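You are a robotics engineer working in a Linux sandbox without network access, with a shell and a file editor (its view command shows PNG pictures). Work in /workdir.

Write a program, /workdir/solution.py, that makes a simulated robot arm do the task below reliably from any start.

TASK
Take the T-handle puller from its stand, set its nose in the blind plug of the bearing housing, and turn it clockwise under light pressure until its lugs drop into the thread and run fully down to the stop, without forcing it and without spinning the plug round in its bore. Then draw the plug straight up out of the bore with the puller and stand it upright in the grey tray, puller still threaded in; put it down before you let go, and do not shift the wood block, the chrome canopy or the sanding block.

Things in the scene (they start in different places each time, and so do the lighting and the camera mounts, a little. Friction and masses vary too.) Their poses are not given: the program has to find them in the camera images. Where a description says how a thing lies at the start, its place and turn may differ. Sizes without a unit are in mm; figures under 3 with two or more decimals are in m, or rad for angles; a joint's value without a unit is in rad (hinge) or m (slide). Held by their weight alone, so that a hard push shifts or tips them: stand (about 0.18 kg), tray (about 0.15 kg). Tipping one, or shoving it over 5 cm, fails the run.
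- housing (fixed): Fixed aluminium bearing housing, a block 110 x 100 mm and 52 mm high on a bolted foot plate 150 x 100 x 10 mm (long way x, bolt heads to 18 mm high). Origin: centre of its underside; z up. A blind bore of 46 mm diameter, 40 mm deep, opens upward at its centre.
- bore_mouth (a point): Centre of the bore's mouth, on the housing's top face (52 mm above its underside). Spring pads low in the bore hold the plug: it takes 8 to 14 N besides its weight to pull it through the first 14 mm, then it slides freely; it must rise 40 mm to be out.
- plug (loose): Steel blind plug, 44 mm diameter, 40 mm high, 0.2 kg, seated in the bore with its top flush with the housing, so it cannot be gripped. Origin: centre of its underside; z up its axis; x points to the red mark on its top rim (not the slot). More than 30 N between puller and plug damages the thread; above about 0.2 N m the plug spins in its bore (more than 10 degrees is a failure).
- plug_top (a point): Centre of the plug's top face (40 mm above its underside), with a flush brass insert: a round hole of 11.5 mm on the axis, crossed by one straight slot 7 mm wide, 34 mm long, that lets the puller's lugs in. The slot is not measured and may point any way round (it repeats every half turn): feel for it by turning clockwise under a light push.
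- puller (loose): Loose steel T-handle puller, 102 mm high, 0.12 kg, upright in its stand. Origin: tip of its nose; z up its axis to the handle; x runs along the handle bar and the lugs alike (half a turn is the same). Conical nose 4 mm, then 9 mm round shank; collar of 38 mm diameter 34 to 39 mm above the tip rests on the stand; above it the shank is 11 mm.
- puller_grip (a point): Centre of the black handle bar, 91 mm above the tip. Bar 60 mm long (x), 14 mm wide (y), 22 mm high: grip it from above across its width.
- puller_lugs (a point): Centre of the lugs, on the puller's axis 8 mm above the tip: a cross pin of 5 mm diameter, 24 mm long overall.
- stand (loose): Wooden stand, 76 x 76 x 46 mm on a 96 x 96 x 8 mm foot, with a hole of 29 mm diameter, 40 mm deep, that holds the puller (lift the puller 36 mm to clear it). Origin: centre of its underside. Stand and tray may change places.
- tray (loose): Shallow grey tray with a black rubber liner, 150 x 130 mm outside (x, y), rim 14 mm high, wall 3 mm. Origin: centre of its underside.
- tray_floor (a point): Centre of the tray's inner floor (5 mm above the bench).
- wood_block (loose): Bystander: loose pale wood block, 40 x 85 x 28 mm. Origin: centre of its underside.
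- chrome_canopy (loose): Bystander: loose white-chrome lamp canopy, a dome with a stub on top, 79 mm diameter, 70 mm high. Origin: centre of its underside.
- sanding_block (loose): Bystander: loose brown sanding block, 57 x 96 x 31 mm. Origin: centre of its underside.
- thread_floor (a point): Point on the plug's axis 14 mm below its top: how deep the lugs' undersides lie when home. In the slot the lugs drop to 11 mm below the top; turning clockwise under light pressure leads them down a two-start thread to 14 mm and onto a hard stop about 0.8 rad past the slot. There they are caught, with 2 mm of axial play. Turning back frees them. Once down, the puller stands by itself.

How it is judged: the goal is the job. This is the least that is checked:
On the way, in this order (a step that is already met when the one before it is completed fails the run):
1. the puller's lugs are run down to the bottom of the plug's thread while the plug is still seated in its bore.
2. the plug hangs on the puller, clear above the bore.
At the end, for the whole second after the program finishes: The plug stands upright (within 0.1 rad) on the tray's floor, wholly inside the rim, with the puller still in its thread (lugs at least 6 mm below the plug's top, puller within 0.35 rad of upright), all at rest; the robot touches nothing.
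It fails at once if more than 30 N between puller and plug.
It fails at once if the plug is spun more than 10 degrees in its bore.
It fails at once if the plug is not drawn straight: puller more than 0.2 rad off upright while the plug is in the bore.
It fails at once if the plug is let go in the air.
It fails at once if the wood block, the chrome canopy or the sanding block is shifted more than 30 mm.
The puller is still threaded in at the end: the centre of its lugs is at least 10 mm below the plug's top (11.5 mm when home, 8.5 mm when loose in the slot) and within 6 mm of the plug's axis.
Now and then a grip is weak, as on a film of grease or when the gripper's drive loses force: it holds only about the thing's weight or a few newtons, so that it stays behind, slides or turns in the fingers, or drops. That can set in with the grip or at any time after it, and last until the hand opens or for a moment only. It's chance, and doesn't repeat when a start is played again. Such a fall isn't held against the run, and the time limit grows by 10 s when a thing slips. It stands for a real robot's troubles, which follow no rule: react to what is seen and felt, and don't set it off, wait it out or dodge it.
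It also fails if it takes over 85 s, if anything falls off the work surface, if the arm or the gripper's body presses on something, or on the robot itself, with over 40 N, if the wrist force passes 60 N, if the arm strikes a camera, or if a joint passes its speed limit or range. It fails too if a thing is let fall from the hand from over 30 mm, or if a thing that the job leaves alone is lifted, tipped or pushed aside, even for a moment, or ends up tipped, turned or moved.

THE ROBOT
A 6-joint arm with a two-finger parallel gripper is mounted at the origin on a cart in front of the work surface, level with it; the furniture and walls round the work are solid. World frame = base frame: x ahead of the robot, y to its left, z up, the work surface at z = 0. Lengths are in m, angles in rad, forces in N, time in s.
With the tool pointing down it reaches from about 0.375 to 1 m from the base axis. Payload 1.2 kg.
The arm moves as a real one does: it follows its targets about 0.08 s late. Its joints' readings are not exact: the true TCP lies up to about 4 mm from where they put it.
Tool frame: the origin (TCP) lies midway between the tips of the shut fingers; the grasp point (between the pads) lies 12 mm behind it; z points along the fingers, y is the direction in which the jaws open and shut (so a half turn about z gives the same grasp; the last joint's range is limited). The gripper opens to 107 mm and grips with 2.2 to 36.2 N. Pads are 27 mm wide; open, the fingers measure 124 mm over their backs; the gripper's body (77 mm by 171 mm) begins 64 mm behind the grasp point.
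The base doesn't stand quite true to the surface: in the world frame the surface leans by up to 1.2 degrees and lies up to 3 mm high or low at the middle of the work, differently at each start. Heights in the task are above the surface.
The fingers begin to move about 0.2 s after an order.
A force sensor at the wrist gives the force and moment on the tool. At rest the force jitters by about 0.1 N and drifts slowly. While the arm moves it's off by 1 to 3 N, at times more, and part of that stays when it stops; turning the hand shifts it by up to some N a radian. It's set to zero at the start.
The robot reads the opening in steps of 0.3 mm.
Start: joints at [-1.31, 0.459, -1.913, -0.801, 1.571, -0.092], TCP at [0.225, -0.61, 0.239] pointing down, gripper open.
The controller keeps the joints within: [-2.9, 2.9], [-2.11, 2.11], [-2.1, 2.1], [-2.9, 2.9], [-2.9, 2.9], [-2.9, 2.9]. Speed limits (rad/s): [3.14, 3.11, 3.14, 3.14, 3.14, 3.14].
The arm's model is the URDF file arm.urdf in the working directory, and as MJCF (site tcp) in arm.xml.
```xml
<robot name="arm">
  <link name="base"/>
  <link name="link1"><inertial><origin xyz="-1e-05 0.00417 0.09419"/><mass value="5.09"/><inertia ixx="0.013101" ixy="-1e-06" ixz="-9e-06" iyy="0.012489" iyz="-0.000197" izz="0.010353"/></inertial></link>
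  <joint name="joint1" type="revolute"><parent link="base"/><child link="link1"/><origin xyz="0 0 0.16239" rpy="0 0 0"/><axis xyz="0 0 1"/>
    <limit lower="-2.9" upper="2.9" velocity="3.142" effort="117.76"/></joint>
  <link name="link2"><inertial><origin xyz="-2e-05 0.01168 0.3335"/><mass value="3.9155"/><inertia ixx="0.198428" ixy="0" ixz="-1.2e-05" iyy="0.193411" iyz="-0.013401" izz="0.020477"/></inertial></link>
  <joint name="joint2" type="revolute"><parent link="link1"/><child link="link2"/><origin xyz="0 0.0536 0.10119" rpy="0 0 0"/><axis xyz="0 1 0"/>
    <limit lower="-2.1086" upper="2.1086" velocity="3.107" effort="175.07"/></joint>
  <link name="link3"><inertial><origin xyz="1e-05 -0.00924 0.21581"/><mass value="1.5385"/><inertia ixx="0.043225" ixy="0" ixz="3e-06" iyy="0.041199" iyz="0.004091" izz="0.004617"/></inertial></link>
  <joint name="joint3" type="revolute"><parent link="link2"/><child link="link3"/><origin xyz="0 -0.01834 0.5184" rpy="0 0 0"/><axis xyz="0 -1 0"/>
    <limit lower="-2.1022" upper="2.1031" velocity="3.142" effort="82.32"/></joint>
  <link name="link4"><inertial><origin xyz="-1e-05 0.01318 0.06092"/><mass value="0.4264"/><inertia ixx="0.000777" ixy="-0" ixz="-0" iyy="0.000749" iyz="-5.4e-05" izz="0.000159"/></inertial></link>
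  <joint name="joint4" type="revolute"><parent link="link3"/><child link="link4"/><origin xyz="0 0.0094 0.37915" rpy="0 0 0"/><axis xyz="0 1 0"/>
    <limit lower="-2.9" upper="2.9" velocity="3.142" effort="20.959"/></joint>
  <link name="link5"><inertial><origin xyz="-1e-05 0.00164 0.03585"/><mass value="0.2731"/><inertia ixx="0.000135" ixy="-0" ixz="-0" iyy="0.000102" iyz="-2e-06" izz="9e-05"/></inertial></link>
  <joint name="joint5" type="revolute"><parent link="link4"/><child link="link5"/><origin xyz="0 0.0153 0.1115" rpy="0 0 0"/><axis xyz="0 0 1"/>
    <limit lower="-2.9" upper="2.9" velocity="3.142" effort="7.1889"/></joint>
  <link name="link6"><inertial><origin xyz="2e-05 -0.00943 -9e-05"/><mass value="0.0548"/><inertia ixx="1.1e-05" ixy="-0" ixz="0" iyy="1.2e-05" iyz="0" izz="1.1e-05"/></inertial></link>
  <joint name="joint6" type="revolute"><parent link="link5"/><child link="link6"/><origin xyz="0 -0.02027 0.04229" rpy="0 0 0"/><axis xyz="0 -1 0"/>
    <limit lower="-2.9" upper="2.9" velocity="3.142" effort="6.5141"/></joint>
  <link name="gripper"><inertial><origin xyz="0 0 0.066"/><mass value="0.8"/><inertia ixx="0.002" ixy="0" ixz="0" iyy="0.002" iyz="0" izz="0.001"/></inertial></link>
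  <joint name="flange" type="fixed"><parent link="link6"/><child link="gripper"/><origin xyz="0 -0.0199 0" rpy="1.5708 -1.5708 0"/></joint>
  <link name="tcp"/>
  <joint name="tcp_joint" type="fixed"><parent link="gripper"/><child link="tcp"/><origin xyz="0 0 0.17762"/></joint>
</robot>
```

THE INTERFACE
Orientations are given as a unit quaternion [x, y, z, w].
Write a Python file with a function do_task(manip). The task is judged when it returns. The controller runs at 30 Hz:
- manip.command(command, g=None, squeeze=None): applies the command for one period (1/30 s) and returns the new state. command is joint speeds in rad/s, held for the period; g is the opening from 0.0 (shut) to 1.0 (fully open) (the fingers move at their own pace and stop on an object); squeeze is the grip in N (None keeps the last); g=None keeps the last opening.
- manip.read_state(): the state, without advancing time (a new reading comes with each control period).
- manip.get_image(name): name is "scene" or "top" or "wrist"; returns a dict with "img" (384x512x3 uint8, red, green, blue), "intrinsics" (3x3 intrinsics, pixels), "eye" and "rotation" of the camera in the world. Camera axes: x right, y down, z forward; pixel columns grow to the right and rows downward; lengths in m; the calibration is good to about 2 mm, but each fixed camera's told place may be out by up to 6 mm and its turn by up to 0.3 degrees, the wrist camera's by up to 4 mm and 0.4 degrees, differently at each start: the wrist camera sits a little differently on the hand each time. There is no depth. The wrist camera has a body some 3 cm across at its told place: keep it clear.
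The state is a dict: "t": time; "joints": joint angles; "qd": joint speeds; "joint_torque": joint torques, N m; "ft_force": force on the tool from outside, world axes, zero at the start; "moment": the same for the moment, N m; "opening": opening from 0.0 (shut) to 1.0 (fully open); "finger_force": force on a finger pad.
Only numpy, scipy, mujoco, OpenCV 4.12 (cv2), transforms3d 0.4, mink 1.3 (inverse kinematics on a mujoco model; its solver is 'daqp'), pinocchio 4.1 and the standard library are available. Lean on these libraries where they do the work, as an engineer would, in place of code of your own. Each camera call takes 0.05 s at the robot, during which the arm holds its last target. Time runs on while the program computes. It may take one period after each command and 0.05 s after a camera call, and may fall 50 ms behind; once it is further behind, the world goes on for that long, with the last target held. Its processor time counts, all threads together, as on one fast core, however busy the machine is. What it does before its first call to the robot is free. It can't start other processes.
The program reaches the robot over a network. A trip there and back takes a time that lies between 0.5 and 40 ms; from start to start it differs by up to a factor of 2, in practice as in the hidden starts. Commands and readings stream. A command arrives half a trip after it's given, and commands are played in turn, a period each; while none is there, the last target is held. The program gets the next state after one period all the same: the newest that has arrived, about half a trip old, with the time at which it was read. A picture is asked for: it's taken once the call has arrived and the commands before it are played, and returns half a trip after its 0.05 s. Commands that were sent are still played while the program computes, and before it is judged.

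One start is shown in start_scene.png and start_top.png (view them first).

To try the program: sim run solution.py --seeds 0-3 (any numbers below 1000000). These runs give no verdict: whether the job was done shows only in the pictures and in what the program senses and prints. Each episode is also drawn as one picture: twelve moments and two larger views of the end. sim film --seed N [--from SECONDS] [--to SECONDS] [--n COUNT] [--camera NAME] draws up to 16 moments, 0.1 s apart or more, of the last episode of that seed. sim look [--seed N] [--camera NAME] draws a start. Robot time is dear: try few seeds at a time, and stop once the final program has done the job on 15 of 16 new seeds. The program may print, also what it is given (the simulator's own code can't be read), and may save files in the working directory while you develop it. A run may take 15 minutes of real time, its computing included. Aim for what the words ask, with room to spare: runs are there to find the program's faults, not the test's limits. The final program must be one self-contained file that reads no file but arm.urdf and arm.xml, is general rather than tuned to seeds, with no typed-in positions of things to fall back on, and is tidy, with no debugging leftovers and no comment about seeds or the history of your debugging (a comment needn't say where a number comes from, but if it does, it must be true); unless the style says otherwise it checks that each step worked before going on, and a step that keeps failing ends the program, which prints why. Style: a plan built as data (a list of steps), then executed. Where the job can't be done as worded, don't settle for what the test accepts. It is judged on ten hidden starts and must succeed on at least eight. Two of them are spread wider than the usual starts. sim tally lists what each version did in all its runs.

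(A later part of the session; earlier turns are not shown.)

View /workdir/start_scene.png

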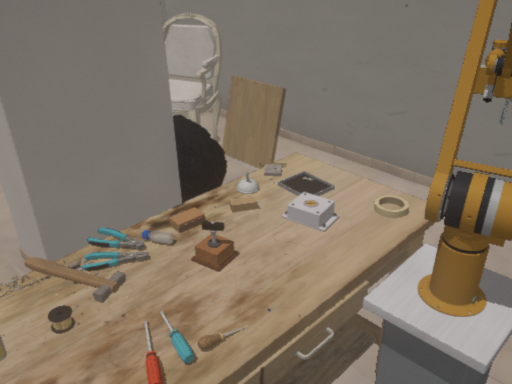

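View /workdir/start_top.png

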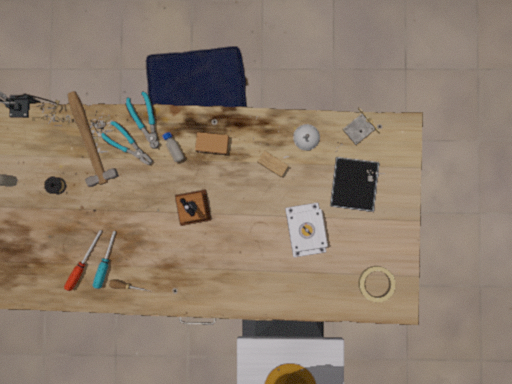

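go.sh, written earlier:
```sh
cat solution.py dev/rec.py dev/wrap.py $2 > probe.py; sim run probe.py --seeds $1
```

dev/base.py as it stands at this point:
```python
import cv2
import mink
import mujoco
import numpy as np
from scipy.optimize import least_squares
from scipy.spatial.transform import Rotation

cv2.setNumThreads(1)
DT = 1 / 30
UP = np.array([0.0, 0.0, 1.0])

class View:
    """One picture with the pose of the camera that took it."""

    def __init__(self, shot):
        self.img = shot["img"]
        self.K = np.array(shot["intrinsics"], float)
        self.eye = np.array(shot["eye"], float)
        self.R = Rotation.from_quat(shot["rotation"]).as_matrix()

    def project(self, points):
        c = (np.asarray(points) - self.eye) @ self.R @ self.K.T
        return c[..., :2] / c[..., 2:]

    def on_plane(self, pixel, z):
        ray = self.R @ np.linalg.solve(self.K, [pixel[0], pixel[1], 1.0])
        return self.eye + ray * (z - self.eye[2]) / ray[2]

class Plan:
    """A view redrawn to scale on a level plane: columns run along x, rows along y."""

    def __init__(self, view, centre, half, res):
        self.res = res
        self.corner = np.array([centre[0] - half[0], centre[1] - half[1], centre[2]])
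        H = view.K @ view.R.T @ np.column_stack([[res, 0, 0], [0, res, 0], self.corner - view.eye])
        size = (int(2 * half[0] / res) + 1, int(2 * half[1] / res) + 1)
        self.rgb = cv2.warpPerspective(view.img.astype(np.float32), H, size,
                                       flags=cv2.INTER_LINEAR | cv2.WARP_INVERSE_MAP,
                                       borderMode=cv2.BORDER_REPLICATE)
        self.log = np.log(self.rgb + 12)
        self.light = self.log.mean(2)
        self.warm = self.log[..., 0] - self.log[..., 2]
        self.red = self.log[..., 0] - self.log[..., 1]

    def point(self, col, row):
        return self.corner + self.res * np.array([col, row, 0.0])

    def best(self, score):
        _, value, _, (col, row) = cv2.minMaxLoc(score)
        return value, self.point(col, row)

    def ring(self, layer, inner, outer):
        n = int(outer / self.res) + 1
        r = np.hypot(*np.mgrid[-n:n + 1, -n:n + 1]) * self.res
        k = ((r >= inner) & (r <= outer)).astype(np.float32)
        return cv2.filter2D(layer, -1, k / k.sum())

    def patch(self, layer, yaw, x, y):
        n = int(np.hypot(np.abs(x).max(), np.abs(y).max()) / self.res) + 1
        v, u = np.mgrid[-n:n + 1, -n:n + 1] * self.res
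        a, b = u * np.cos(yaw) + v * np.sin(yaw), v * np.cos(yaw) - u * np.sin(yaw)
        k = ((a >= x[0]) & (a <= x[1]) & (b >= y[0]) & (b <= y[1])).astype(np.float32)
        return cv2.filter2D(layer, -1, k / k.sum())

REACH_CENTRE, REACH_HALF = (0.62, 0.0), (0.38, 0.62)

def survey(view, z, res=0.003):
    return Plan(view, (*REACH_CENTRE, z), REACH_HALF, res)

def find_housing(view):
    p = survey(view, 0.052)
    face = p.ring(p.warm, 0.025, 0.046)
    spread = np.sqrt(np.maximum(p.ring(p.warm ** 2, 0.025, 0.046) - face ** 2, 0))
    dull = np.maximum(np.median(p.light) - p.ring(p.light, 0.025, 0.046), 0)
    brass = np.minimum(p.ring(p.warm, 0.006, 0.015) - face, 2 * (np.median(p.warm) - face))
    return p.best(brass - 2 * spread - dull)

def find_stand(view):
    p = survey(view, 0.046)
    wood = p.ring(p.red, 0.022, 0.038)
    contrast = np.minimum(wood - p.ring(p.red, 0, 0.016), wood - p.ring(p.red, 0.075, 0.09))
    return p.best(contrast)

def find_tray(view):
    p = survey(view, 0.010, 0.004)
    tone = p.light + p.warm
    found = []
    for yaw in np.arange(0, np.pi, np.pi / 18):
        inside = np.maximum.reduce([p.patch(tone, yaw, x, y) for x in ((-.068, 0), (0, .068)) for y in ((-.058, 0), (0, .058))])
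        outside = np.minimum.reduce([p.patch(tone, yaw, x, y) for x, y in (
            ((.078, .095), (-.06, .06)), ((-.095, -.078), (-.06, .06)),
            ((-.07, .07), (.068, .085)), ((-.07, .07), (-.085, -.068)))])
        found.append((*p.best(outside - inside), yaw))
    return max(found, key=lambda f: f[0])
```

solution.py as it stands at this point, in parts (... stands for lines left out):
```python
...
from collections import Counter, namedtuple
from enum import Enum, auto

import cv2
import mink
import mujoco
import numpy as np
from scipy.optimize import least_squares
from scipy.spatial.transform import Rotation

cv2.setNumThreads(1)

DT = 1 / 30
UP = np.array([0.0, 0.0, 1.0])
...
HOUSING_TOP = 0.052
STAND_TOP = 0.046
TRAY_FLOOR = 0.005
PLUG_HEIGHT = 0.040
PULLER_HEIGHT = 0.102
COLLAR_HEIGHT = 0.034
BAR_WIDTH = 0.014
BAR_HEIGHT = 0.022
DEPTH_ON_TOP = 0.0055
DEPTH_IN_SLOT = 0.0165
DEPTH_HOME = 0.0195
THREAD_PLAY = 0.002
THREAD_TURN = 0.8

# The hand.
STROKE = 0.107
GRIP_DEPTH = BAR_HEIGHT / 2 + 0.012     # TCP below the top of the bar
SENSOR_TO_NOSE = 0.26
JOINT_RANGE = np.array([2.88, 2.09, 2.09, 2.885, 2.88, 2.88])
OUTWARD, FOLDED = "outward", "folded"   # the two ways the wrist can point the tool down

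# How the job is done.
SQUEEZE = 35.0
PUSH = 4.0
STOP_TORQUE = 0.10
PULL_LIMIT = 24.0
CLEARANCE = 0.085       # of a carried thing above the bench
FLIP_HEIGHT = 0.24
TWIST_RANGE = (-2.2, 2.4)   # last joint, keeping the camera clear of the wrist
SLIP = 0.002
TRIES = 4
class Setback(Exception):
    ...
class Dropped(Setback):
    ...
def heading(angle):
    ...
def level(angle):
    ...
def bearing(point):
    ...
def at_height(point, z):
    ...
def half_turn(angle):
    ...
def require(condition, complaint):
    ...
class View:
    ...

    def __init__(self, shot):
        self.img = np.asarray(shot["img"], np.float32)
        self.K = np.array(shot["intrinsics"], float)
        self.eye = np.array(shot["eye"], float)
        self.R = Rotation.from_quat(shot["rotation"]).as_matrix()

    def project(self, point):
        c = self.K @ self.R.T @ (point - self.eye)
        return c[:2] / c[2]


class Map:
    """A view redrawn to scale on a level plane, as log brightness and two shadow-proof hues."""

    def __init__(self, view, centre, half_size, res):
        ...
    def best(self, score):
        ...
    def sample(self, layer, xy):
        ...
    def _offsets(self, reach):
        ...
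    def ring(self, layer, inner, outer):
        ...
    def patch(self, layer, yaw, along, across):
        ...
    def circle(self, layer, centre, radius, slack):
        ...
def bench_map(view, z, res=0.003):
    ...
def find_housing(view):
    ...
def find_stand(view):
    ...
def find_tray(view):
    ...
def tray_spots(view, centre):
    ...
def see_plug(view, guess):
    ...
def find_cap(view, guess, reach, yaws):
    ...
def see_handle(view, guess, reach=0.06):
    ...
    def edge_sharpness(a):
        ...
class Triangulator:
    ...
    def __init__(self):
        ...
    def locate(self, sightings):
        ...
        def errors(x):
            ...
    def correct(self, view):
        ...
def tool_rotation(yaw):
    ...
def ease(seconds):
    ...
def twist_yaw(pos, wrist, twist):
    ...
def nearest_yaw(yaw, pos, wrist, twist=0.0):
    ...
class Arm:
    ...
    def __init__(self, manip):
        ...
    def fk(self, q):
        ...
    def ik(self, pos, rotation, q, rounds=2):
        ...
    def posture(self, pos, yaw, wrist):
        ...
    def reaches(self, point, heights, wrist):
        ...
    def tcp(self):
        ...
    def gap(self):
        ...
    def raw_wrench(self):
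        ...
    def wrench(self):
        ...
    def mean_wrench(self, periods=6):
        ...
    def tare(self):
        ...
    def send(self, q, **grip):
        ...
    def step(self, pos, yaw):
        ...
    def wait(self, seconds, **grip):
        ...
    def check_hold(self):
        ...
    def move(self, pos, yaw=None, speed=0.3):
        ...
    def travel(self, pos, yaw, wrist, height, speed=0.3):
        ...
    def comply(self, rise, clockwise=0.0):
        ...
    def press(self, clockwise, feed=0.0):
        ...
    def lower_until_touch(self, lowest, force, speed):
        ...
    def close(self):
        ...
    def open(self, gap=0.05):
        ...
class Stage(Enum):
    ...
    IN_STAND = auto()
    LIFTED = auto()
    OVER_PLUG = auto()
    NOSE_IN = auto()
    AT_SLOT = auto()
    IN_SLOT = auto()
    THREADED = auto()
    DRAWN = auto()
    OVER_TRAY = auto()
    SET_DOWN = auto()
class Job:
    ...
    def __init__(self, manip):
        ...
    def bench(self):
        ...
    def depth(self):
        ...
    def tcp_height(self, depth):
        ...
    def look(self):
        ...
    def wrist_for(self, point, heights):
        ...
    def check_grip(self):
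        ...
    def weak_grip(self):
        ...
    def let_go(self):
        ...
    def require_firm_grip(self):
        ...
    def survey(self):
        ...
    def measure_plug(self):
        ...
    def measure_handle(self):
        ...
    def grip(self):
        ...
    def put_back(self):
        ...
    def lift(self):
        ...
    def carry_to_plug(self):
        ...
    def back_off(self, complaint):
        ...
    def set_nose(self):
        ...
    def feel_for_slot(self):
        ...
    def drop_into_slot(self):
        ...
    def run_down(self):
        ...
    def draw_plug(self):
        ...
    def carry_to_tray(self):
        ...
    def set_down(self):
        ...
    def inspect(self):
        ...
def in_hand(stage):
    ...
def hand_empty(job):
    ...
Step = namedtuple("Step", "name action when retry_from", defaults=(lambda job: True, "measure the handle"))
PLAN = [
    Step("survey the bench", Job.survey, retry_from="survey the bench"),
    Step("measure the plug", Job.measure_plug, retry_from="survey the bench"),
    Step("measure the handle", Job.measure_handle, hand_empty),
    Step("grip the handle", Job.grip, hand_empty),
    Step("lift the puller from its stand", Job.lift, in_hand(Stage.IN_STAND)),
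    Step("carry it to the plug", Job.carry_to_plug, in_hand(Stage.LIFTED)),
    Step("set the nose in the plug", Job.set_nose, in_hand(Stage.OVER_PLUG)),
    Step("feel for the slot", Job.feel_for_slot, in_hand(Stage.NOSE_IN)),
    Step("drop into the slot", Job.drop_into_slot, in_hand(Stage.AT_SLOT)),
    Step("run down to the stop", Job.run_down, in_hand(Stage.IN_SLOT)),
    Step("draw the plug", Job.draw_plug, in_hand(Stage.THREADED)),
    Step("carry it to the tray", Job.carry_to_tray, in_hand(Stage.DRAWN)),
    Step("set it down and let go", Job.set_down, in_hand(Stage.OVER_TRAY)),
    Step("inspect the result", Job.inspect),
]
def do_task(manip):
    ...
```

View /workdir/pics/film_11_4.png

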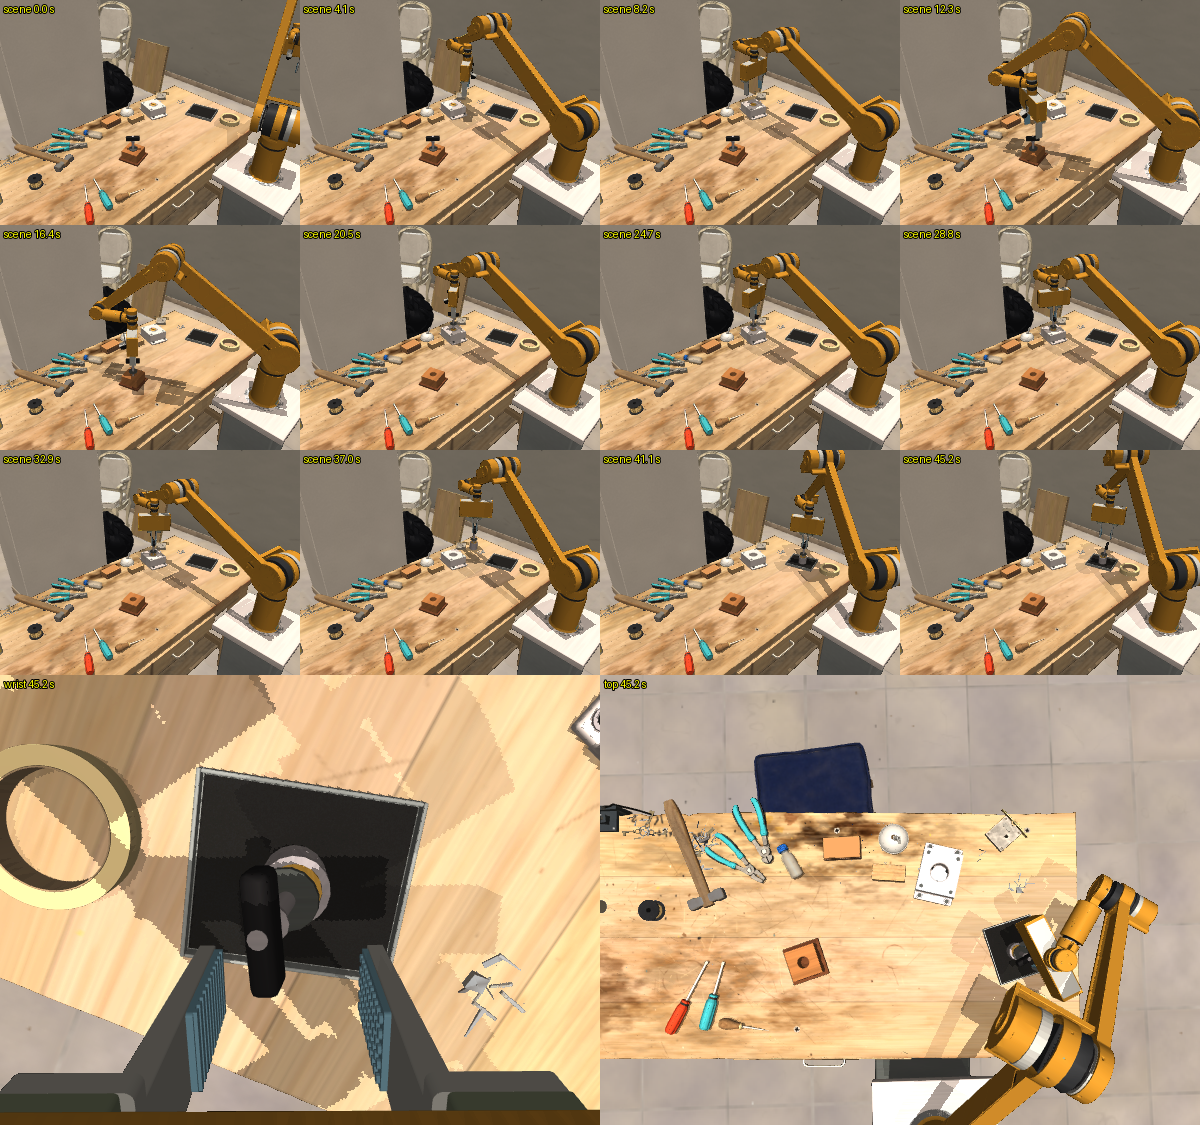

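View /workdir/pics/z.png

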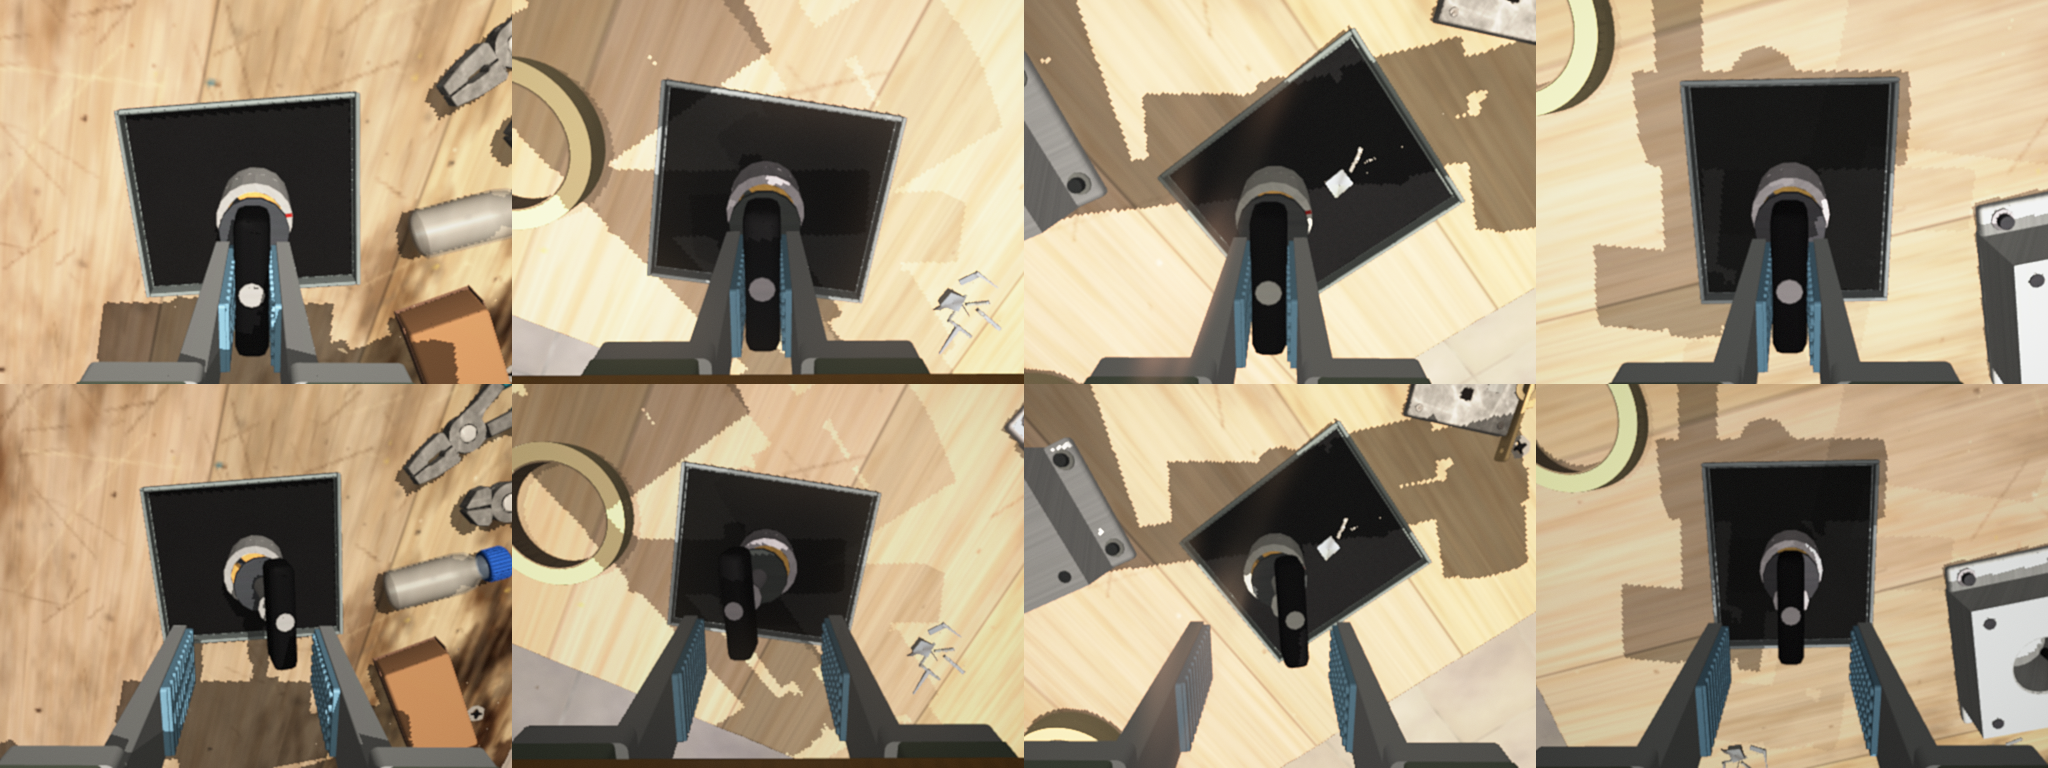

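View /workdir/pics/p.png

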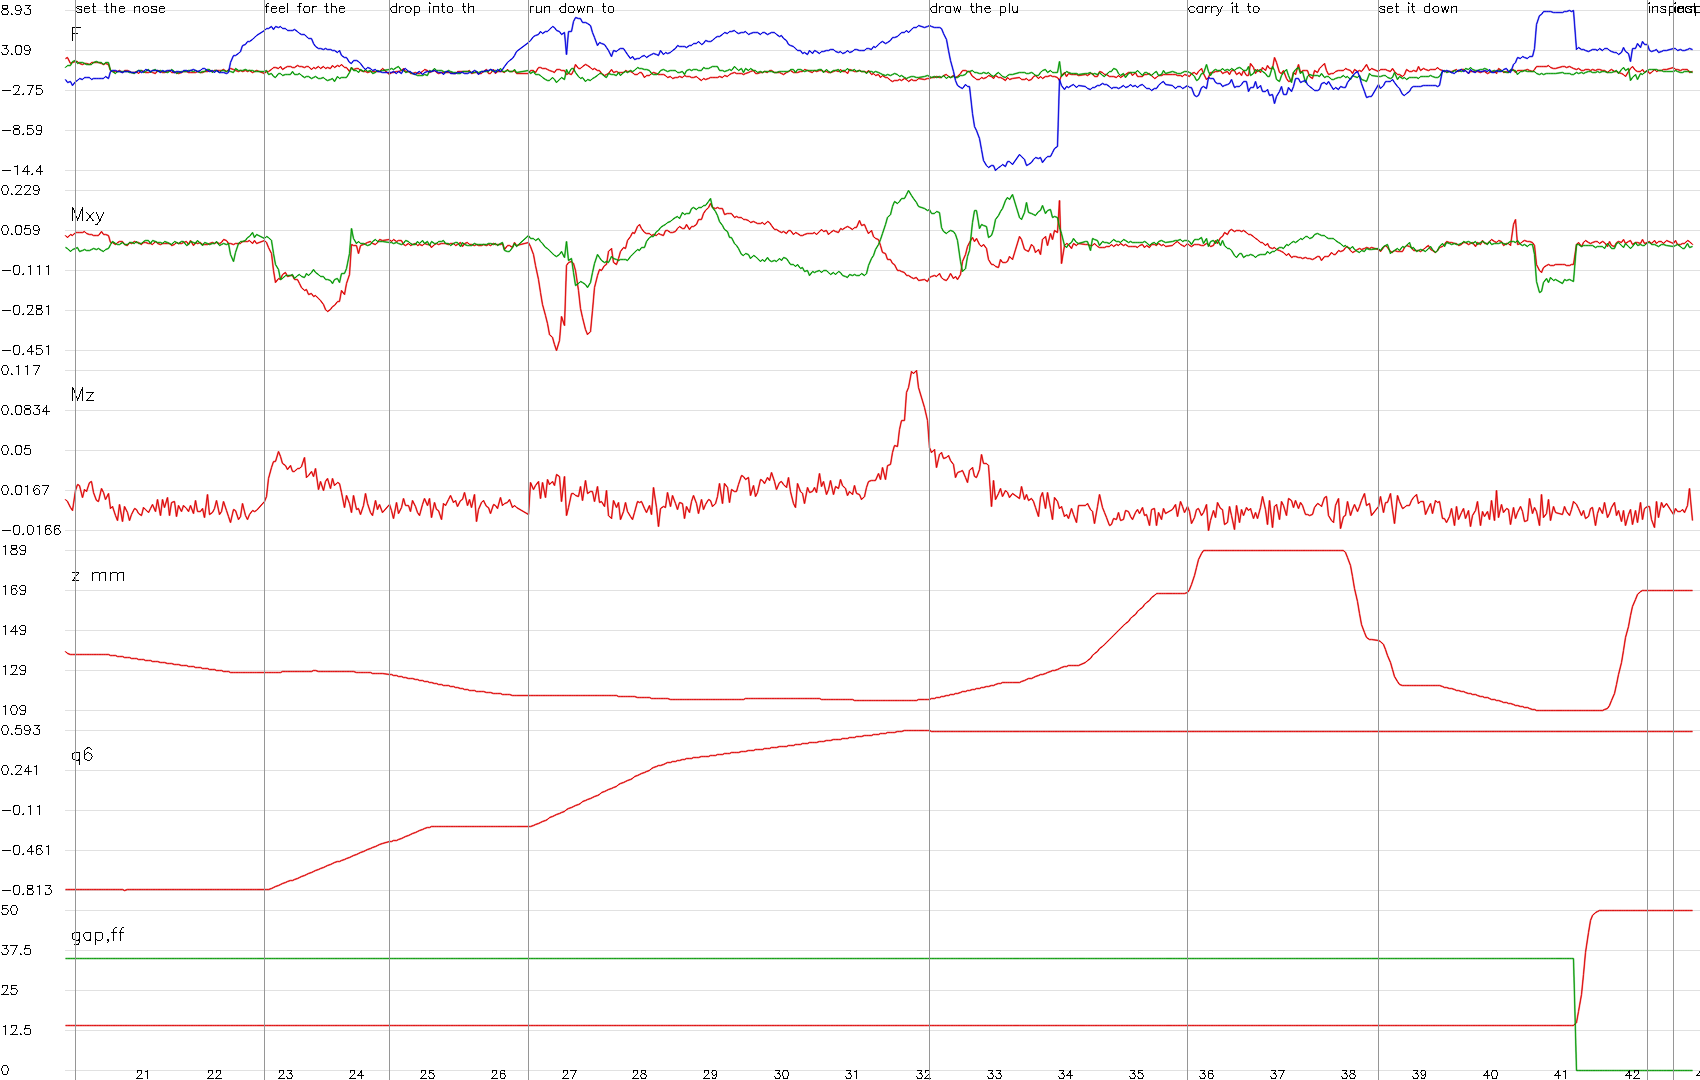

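```bash
cd /workdir; cat > dev/inj1.py <<'E'

def _drop(job, target):
    a=job.arm
    p0=a.pos.copy(); goal=at_height(target,job.bench+CLEARANCE+job.nose+(0.022 if job.stage==Stage.DRAWN else 0))
    a.move(at_height(p0,goal[2]))
    st=a.step; n=[0]
    def step(pos,yaw):
        st(pos,yaw)
        if not n[0] and np.linalg.norm((pos-p0)[:2])>0.35*np.linalg.norm((goal-p0)[:2]):
            n[0]=1; a.send(a.q,g=0.17)
    a.step=step
    a.move(goal,speed=0.2); a.step=st
    a.open(0.107)
    mid=(p0+goal)/2
    a.move(at_height(mid,0.24),twist_yaw(mid,a.wrist,0)); job.look()
    a.move(at_height(mid,0.12),twist_yaw(mid,a.wrist,0)); job.look()
    a.move(at_height(mid,0.12),twist_yaw(mid,a.wrist,1.5)); job.look()
    raise SystemError
def _c1(job): _drop(job,job.plug)
def _c2(job): _drop(job,job.spot)
E
(cat dev/inj1.py; echo 'PLAN[5]=PLAN[5]._replace(action=_c1)') > dev/i_a.py
(cat dev/inj1.py; echo 'PLAN[11]=PLAN[11]._replace(action=_c2)') > dev/i_b.py
sh dev/go.sh 8,10 dev/i_a.py | grep -v located;  sh dev/go.sh 11 dev/i_b.py | grep -v located
```

```text
seed 8: stopped at 23.72 s: the program stopped with an error, or used up its computing time (23.72 s, 0.35 s of it while the program computed)
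  peaks (forces smoothed over 0.04 s; joint_speed as a share of its limit): {'wrist_N': 2.6, 'joint_speed': 0.76}
  printed:
    Traceback (most recent call last):
      File "/workdir/probe.py", line 905, in do_task
        try: _do(_M)
             ~~~^^^^
      File "/workdir/probe.py", line 871, in do_task
        step.action(job)
        ~~~~~~~~~~~^^^^^
      File "/workdir/probe.py", line 926, in _c1
        def _c1(job): _drop(job,job.plug)
                      ~~~~~^^^^^^^^^^^^^^
      File "/workdir/probe.py", line 925, in _drop
        raise SystemError
    SystemError
    0.0 survey [0.537 0.043 0.052] [0.42  0.343 0.046] [ 0.496 -0.164  0.005] folded folded folded
    saved data/run_512201.pkl
seed 10: stopped at 28.62 s: the program stopped with an error, or used up its computing time (28.62 s, 0.38 s of it while the program computed)
  peaks (forces smoothed over 0.04 s; joint_speed as a share of its limit): {'wrist_N': 2.45, 'joint_speed': 0.76}
  printed:
    Traceback (most recent call last):
      File "/workdir/probe.py", line 905, in do_task
        try: _do(_M)
             ~~~^^^^
      File "/workdir/probe.py", line 871, in do_task
        step.action(job)
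        ~~~~~~~~~~~^^^^^
      File "/workdir/probe.py", line 926, in _c1
        def _c1(job): _drop(job,job.plug)
                      ~~~~~^^^^^^^^^^^^^^
      File "/workdir/probe.py", line 925, in _drop
        raise SystemError
    SystemError
    0.0 survey [ 0.648 -0.077  0.052] [ 0.558 -0.317  0.046] [0.448 0.272 0.005] folded folded folded
    15.9 slide 0.0139 slipped True
    17.1 s, lift the puller from its stand: the grip gave way
    saved data/run_535509.pkl
seed 8 drawn, picture: /workdir/pics/film_13_8.png
seed 10 drawn, picture: /workdir/pics/film_13_10.png
2 run
seed 11: stopped at 40.28 s: the program stopped with an error, or used up its computing time (40.28 s, 0.33 s of it while the program computed)
  peaks (forces smoothed over 0.04 s; joint_speed as a share of its limit): {'wrist_N': 11.96, 'joint_speed': 0.76}
  printed:
    Traceback (most recent call last):
      File "/workdir/probe.py", line 905, in do_task
        try: _do(_M)
             ~~~^^^^
      File "/workdir/probe.py", line 871, in do_task
        step.action(job)
        ~~~~~~~~~~~^^^^^
      File "/workdir/probe.py", line 927, in _c2
        def _c2(job): _drop(job,job.spot)
                      ~~~~~^^^^^^^^^^^^^^
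      File "/workdir/probe.py", line 925, in _drop
        raise SystemError
    SystemError
    0.0 survey [0.483 0.091 0.052] [ 0.486 -0.173  0.046] [0.504 0.296 0.005] folded folded folded
    21.3 depth 0.0048 [ 0.0644  0.2071  4.7903 -0.0044 -0.0022  0.0039]
    22.9 slot felt at -0.1583 0.006
    24.8 depth 0.0162 [-0.0448  0.0807  3.2286  0.0066 -0.0896 -0.0025]
    30.4 turned 0.8439 depth 0.0189 0.0141 [-0.3253  0.294   3.7285 -0.0202  0.0149  0.0995]
    34.1 weight 1.8309
    saved data/run_493561.pkl
seed 11 drawn, picture: /workdir/pics/film_14_11.png
1 run
```

```bash
cd /workdir; python3 - <<'E'
import pickle,cv2,numpy as np
ims=[]
for f in ('512201','535509','493561'):
    S=pickle.load(open(f'data/run_{f}.pkl','rb'))['shots']
    ims.append(np.hstack([s['img'] for s in S[-5:-1]])[...,::-1])
cv2.imwrite('pics/z.png',np.vstack(ims))
L=pickle.load(open('data/run_535509.pkl','rb'))['log']
print([(round(l['t'],2),round(l['finger_force'],1)) for l in L if 15.1<l['t']<16.2])
E
mkdir -p data/keep; cp data/run_{512201,535509,493561,545444}.pkl data/keep/
```

View /workdir/pics/z.png

```text
[(15.11, 0.0), (15.14, 0.0), (15.18, 0.0), (15.21, 0.0), (15.24, 0.0), (15.28, 29.5), (15.31, 35.0), (15.34, 35.0), (15.38, 35.0), (15.41, 35.0), (15.44, 35.0), (15.54, 4.6), (15.57, 4.2), (15.61, 4.1), (15.64, 4.1), (15.68, 4.1), (15.71, 4.1), (15.74, 4.1), (15.78, 4.1), (15.81, 4.1), (15.84, 4.1), (15.88, 4.1), (15.97, 4.1), (16.01, 4.1), (16.04, 4.1), (16.07, 4.1), (16.11, 4.1), (16.14, 4.1), (16.18, 4.1)]
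```

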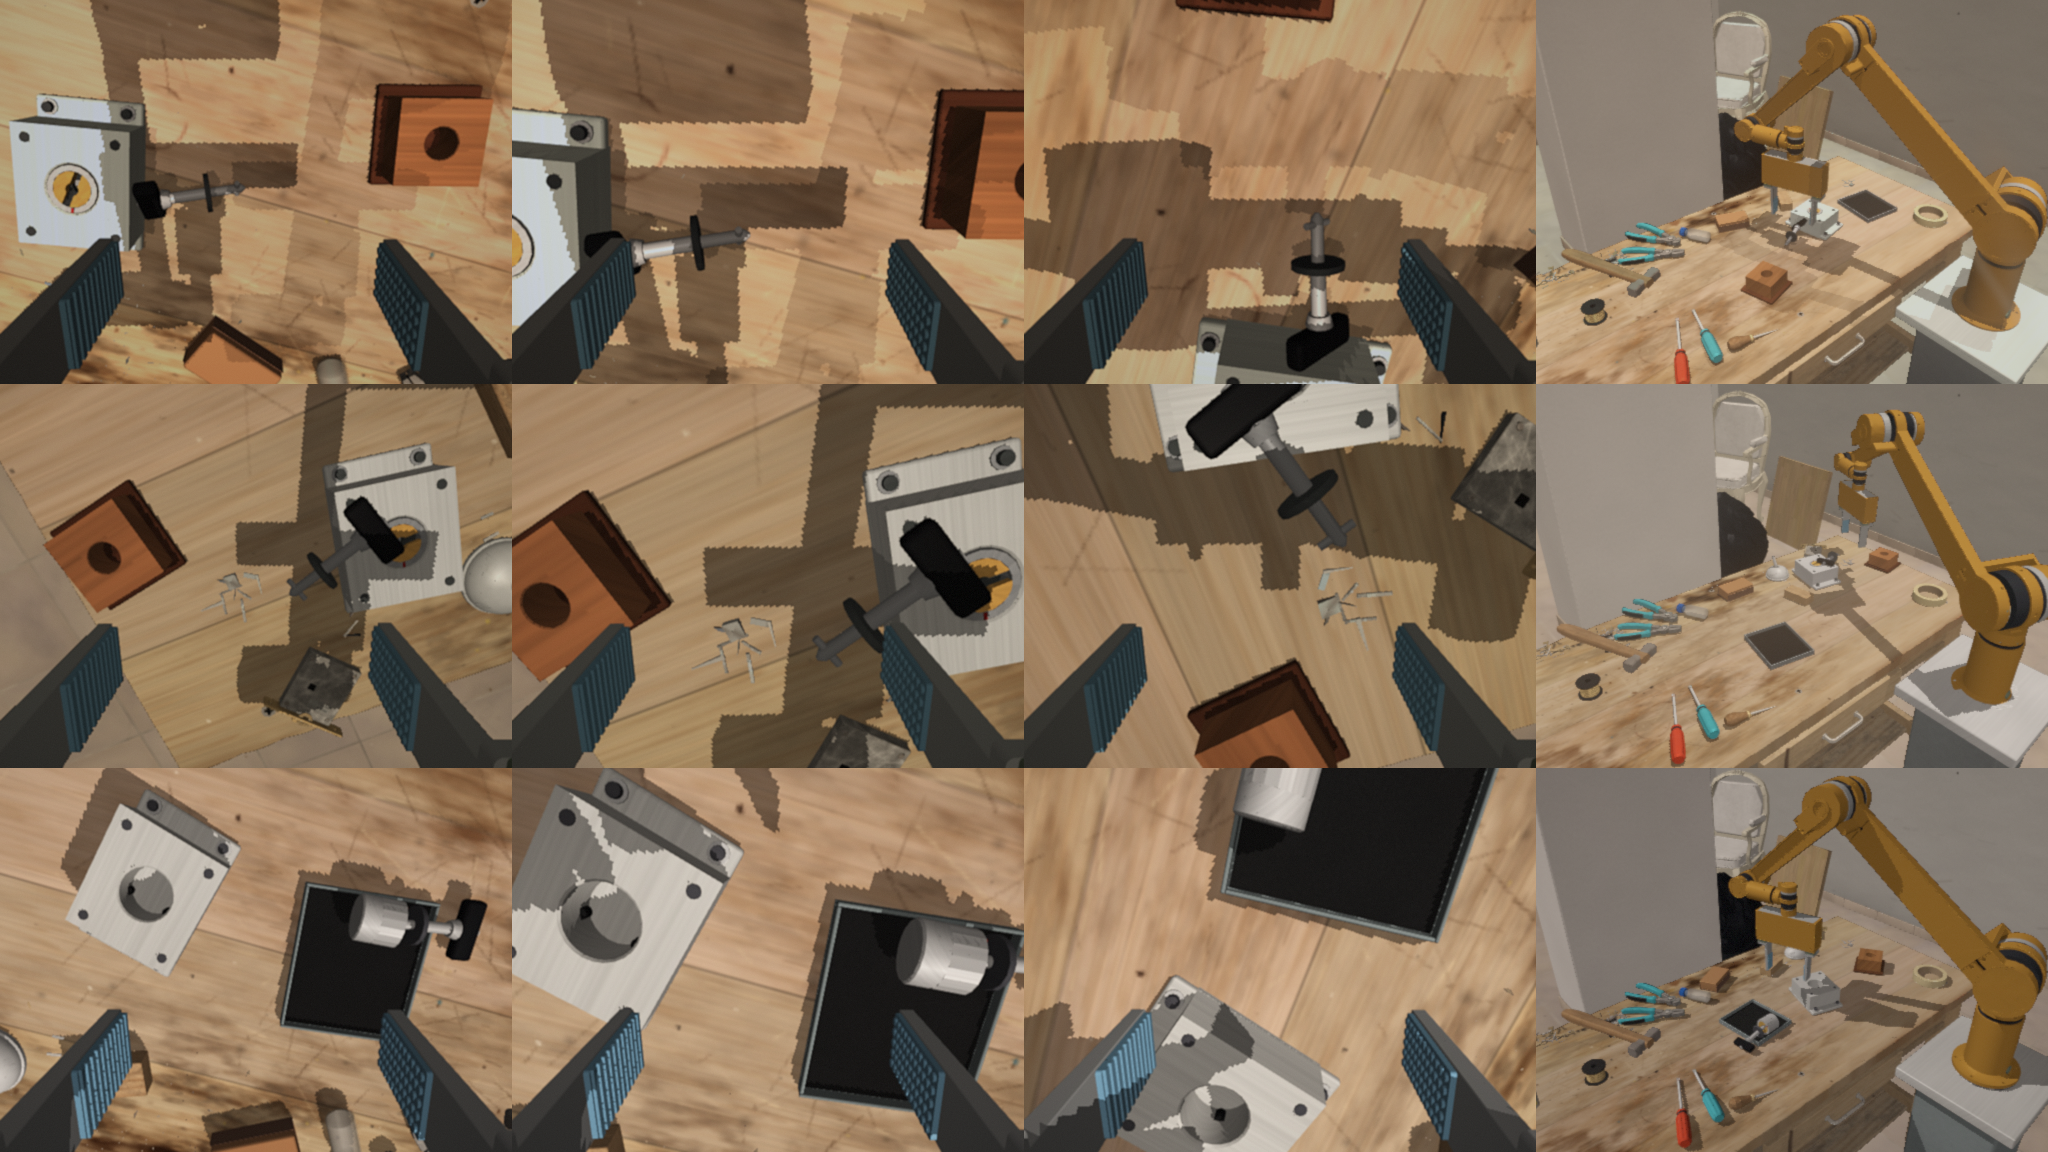

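```bash
cd /workdir; cat > dev/fallen.py <<'E'
def unit(v):
    return v / (np.linalg.norm(v, axis=-1, keepdims=True) + 1e-9)


def dot(a, b):
    return (a * b).sum(-1, keepdims=True)


def puller_axes(poses):
    """Poses are rows of bar centre, azimuth, elevation and roll: unit vectors along bar, width and shank."""
    turn = Rotation.from_euler("ZYZ", poses[:, 3:] * (1, -1, 1) + (0, np.pi / 2, 0))
    return np.moveaxis(turn.as_matrix(), 2, 0)


def outline(poses, eye, with_plug):
    """Points on the puller's outline as seen from the eye, and their outward normals; the bar's come first."""
    centre, axes = poses[:, :3], puller_axes(poses)
    ray, axis = unit(centre - eye), axes[2]
    half = (0.029, 0.006, 0.010)
    points, normals = [], []
    for i, stations in enumerate(((-0.02, -0.01, 0.01, 0.02), (0.0,), (0.0,))):
        normal = unit(np.cross(axes[i], ray))
        out = sum(half[j] * np.sign(dot(normal, axes[j])) * axes[j] for j in range(3) if j != i)
        for sign in (-1, 1):
            points += [centre + s * axes[i] + sign * out for s in stations]
            normals += [sign * normal] * len(stations)
    side = unit(np.cross(axis, ray))
    ahead = np.cross(ray, side)
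    rods = [(0.046, 0.0055), (0.054, 0.0055), (0.062, 0.0055), (0.070, 0.0055), (0.0365, 0.019)]
    rods += [(z, 0.022) for z in (-0.012, 0.0, 0.012)] if with_plug else [(z, 0.0045) for z in (0.014, 0.02, 0.026)]
    collar_face = 0.0025 * np.abs(dot(axis, ahead)) + 0.014 * np.abs(dot(axis, ray))
    for sign in (-1, 1):
        points += [centre + (z - BAR_CENTRE) * axis + sign * r * side for z, r in rods]
        normals += [sign * side] * len(rods)
        points += [centre + (0.0365 - BAR_CENTRE) * axis + s * side + sign * collar_face * ahead for s in (-0.013, 0.013)]
        normals += [sign * ahead] * 2
    return np.stack(points, 1), np.stack(normals, 1)


def outline_scorer(views, with_plug, width):
    """How well poses explain the views, from 0 to 1: a dark bar and colourless steel, edged by contrast."""
    tones = []
    for view in views:
        r, g, b = cv2.split(np.log(cv2.GaussianBlur(view.img, (0, 0), 400 * width) + 12))
        light = (r + g + b) / 3
        tones.append(cv2.merge([light - np.median(light), r - b]))

    def score(poses):
        total = 0
        for view, tone in zip(views, tones):
            points, normals = outline(poses, view.eye, with_plug)
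            pixels = (view.project(points + s * width * normals).astype(np.float32) for s in (-1, 1))
            inner, outer = (cv2.remap(tone, p, None, cv2.INTER_LINEAR) for p in pixels)
            step = outer - inner
            bar = np.tanh(2.5 * step[:, :12, 0]) * np.clip(-inner[:, :12, 0], 0, 1)
            steel = np.tanh(2.5 * np.hypot(step[:, 12:, 0], 2 * step[:, 12:, 1]))
            steel *= np.clip(1.5 - 3.5 * inner[:, 12:, 1], 0, 1)
            total += 0.4 * bar.mean(1) + 0.6 * steel.mean(1)
        return total / len(views)

    return score


def refine_pose(score, starts, generations):
    bounds = np.column_stack([starts.min(0) - 0.02, starts.max(0) + 0.02])
    out = differential_evolution(lambda x: -score(x.T), bounds, init=starts, maxiter=generations, tol=0, polish=False,
                                 mutation=(0.4, 0.8), recombination=0.9, vectorized=True, updating="deferred", seed=0)
    return -out.fun, out.x


def sharpen_pose(views, pose, with_plug):
    scatter = np.random.default_rng(0).normal(size=(60, 6)) * (0.003, 0.003, 0.006, 0.06, 0.15, 0.3)
    scatter[0] = 0
    return refine_pose(outline_scorer(views, with_plug, 0.0015), pose + scatter, 40)


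def search_pose(views, near, with_plug):
    """The pose of a puller lying anyhow near a point on the bench: dark spots are tried as its bar."""
    levels = [[Map(view, near + z * UP, 0.18, 0.004) for view in views] for z in np.arange(0.005, 0.18, 0.012)]
    dark = np.array([np.min([m.ring(m.light, 0.028, 0.04) - m.ring(m.light, 0, 0.008) for m in maps], 0)
                     for maps in levels])
    score, rng, fits = outline_scorer(views, with_plug, 0.0035), np.random.default_rng(0), []
    for _ in range(5):
        k, row, col = np.unravel_index(dark.argmax(), dark.shape)
        dark[:, max(row - 6, 0):row + 7, max(col - 6, 0):col + 7] = -np.inf
        spot = levels[k][0].corner + 0.004 * np.array([col, row, 0])
        poses = np.column_stack([rng.normal(spot, (0.007, 0.007, 0.012), (4000, 3)),
                                 rng.uniform((-np.pi, -0.6, 0), (np.pi, 1.55, np.pi), (4000, 3))])
        fits.append(refine_pose(score, poses[np.argsort(-score(poses))[:50]], 30))
    note("search", [round(f[0], 2) for f in fits])
    return sharpen_pose(views, max(fits, key=lambda f: f[0])[1], with_plug)
E
python3 - <<'E'
s=open('solution.py').read()
s=s.replace('''    def project(self, point):
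        c = self.K @ self.R.T @ (point - self.eye)
        return c[:2] / c[2]''','''    def project(self, points):
        c = (points - self.eye) @ (self.R @ self.K.T)
        return c[..., :2] / c[..., 2:]''').replace("import least_squares","import differential_evolution, least_squares").replace("BAR_HEIGHT = 0.022\n","BAR_CENTRE = 0.091\n").replace("GRIP_DEPTH = BAR_HEIGHT / 2 + 0.012     # TCP below the top of the bar","GRIP_DEPTH = PULLER_HEIGHT - BAR_CENTRE + 0.012     # TCP below the top of the bar")
open('solution.py','w').write(s)
E
cat > dev/t4.py <<'E'
exec(open('solution.py').read());exec(open('dev/fallen.py').read())
import pickle,time
note=print
np.set_printoptions(precision=4,suppress=True)
rows=[]
for f,pl,idx in (('512201',0,(0,2)),('535509',0,(0,1)),('493561',1,(0,1))):
    S=pickle.load(open(f'data/keep/run_{f}.pkl','rb'))['shots'][-5:-2]
    V=[View(s) for s in S]
    near=at_height(V[0].eye+V[0].R[:,2]*.4,0)
    if pl: near[1]+=.1
    t=time.time();sc,p=search_pose([V[i] for i in idx],near,pl);print(sc,p,time.time()-t)
    r=[]
    for v,s in zip(V,S):
        im=s['img'][...,::-1].copy()
        for u in v.project(outline(p[None],v.eye,pl)[0][0]): cv2.circle(im,tuple(np.round(u).astype(int)),1,(0,255,0),-1)
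        r.append(im)
    rows.append(np.hstack(r))
cv2.imwrite('pics/z.png',np.vstack(rows))
E
OMP_NUM_THREADS=1 python3 dev/t4.py
```

View /workdir/pics/z.png

```text
search [np.float64(0.94), np.float64(0.65), np.float64(0.35), np.float64(0.35), np.float64(0.45)]
0.8561640977859497 [ 0.5398  0.1117  0.0343 -1.2122  0.2676  0.6608] 0.7293963432312012
search [np.float64(0.9), np.float64(0.71), np.float64(0.8), np.float64(0.52), np.float64(0.38)]
0.8873410224914551 [ 0.6252 -0.0999  0.0594  1.8568  0.0416  1.4816] 0.6446173191070557
search [np.float64(0.57), np.float64(0.56), np.float64(0.57), np.float64(0.58), np.float64(0.65)]
0.5305296182632446 [ 0.4773  0.3597  0.0044 -0.9052  0.8805  1.142 ] 0.6595053672790527
```

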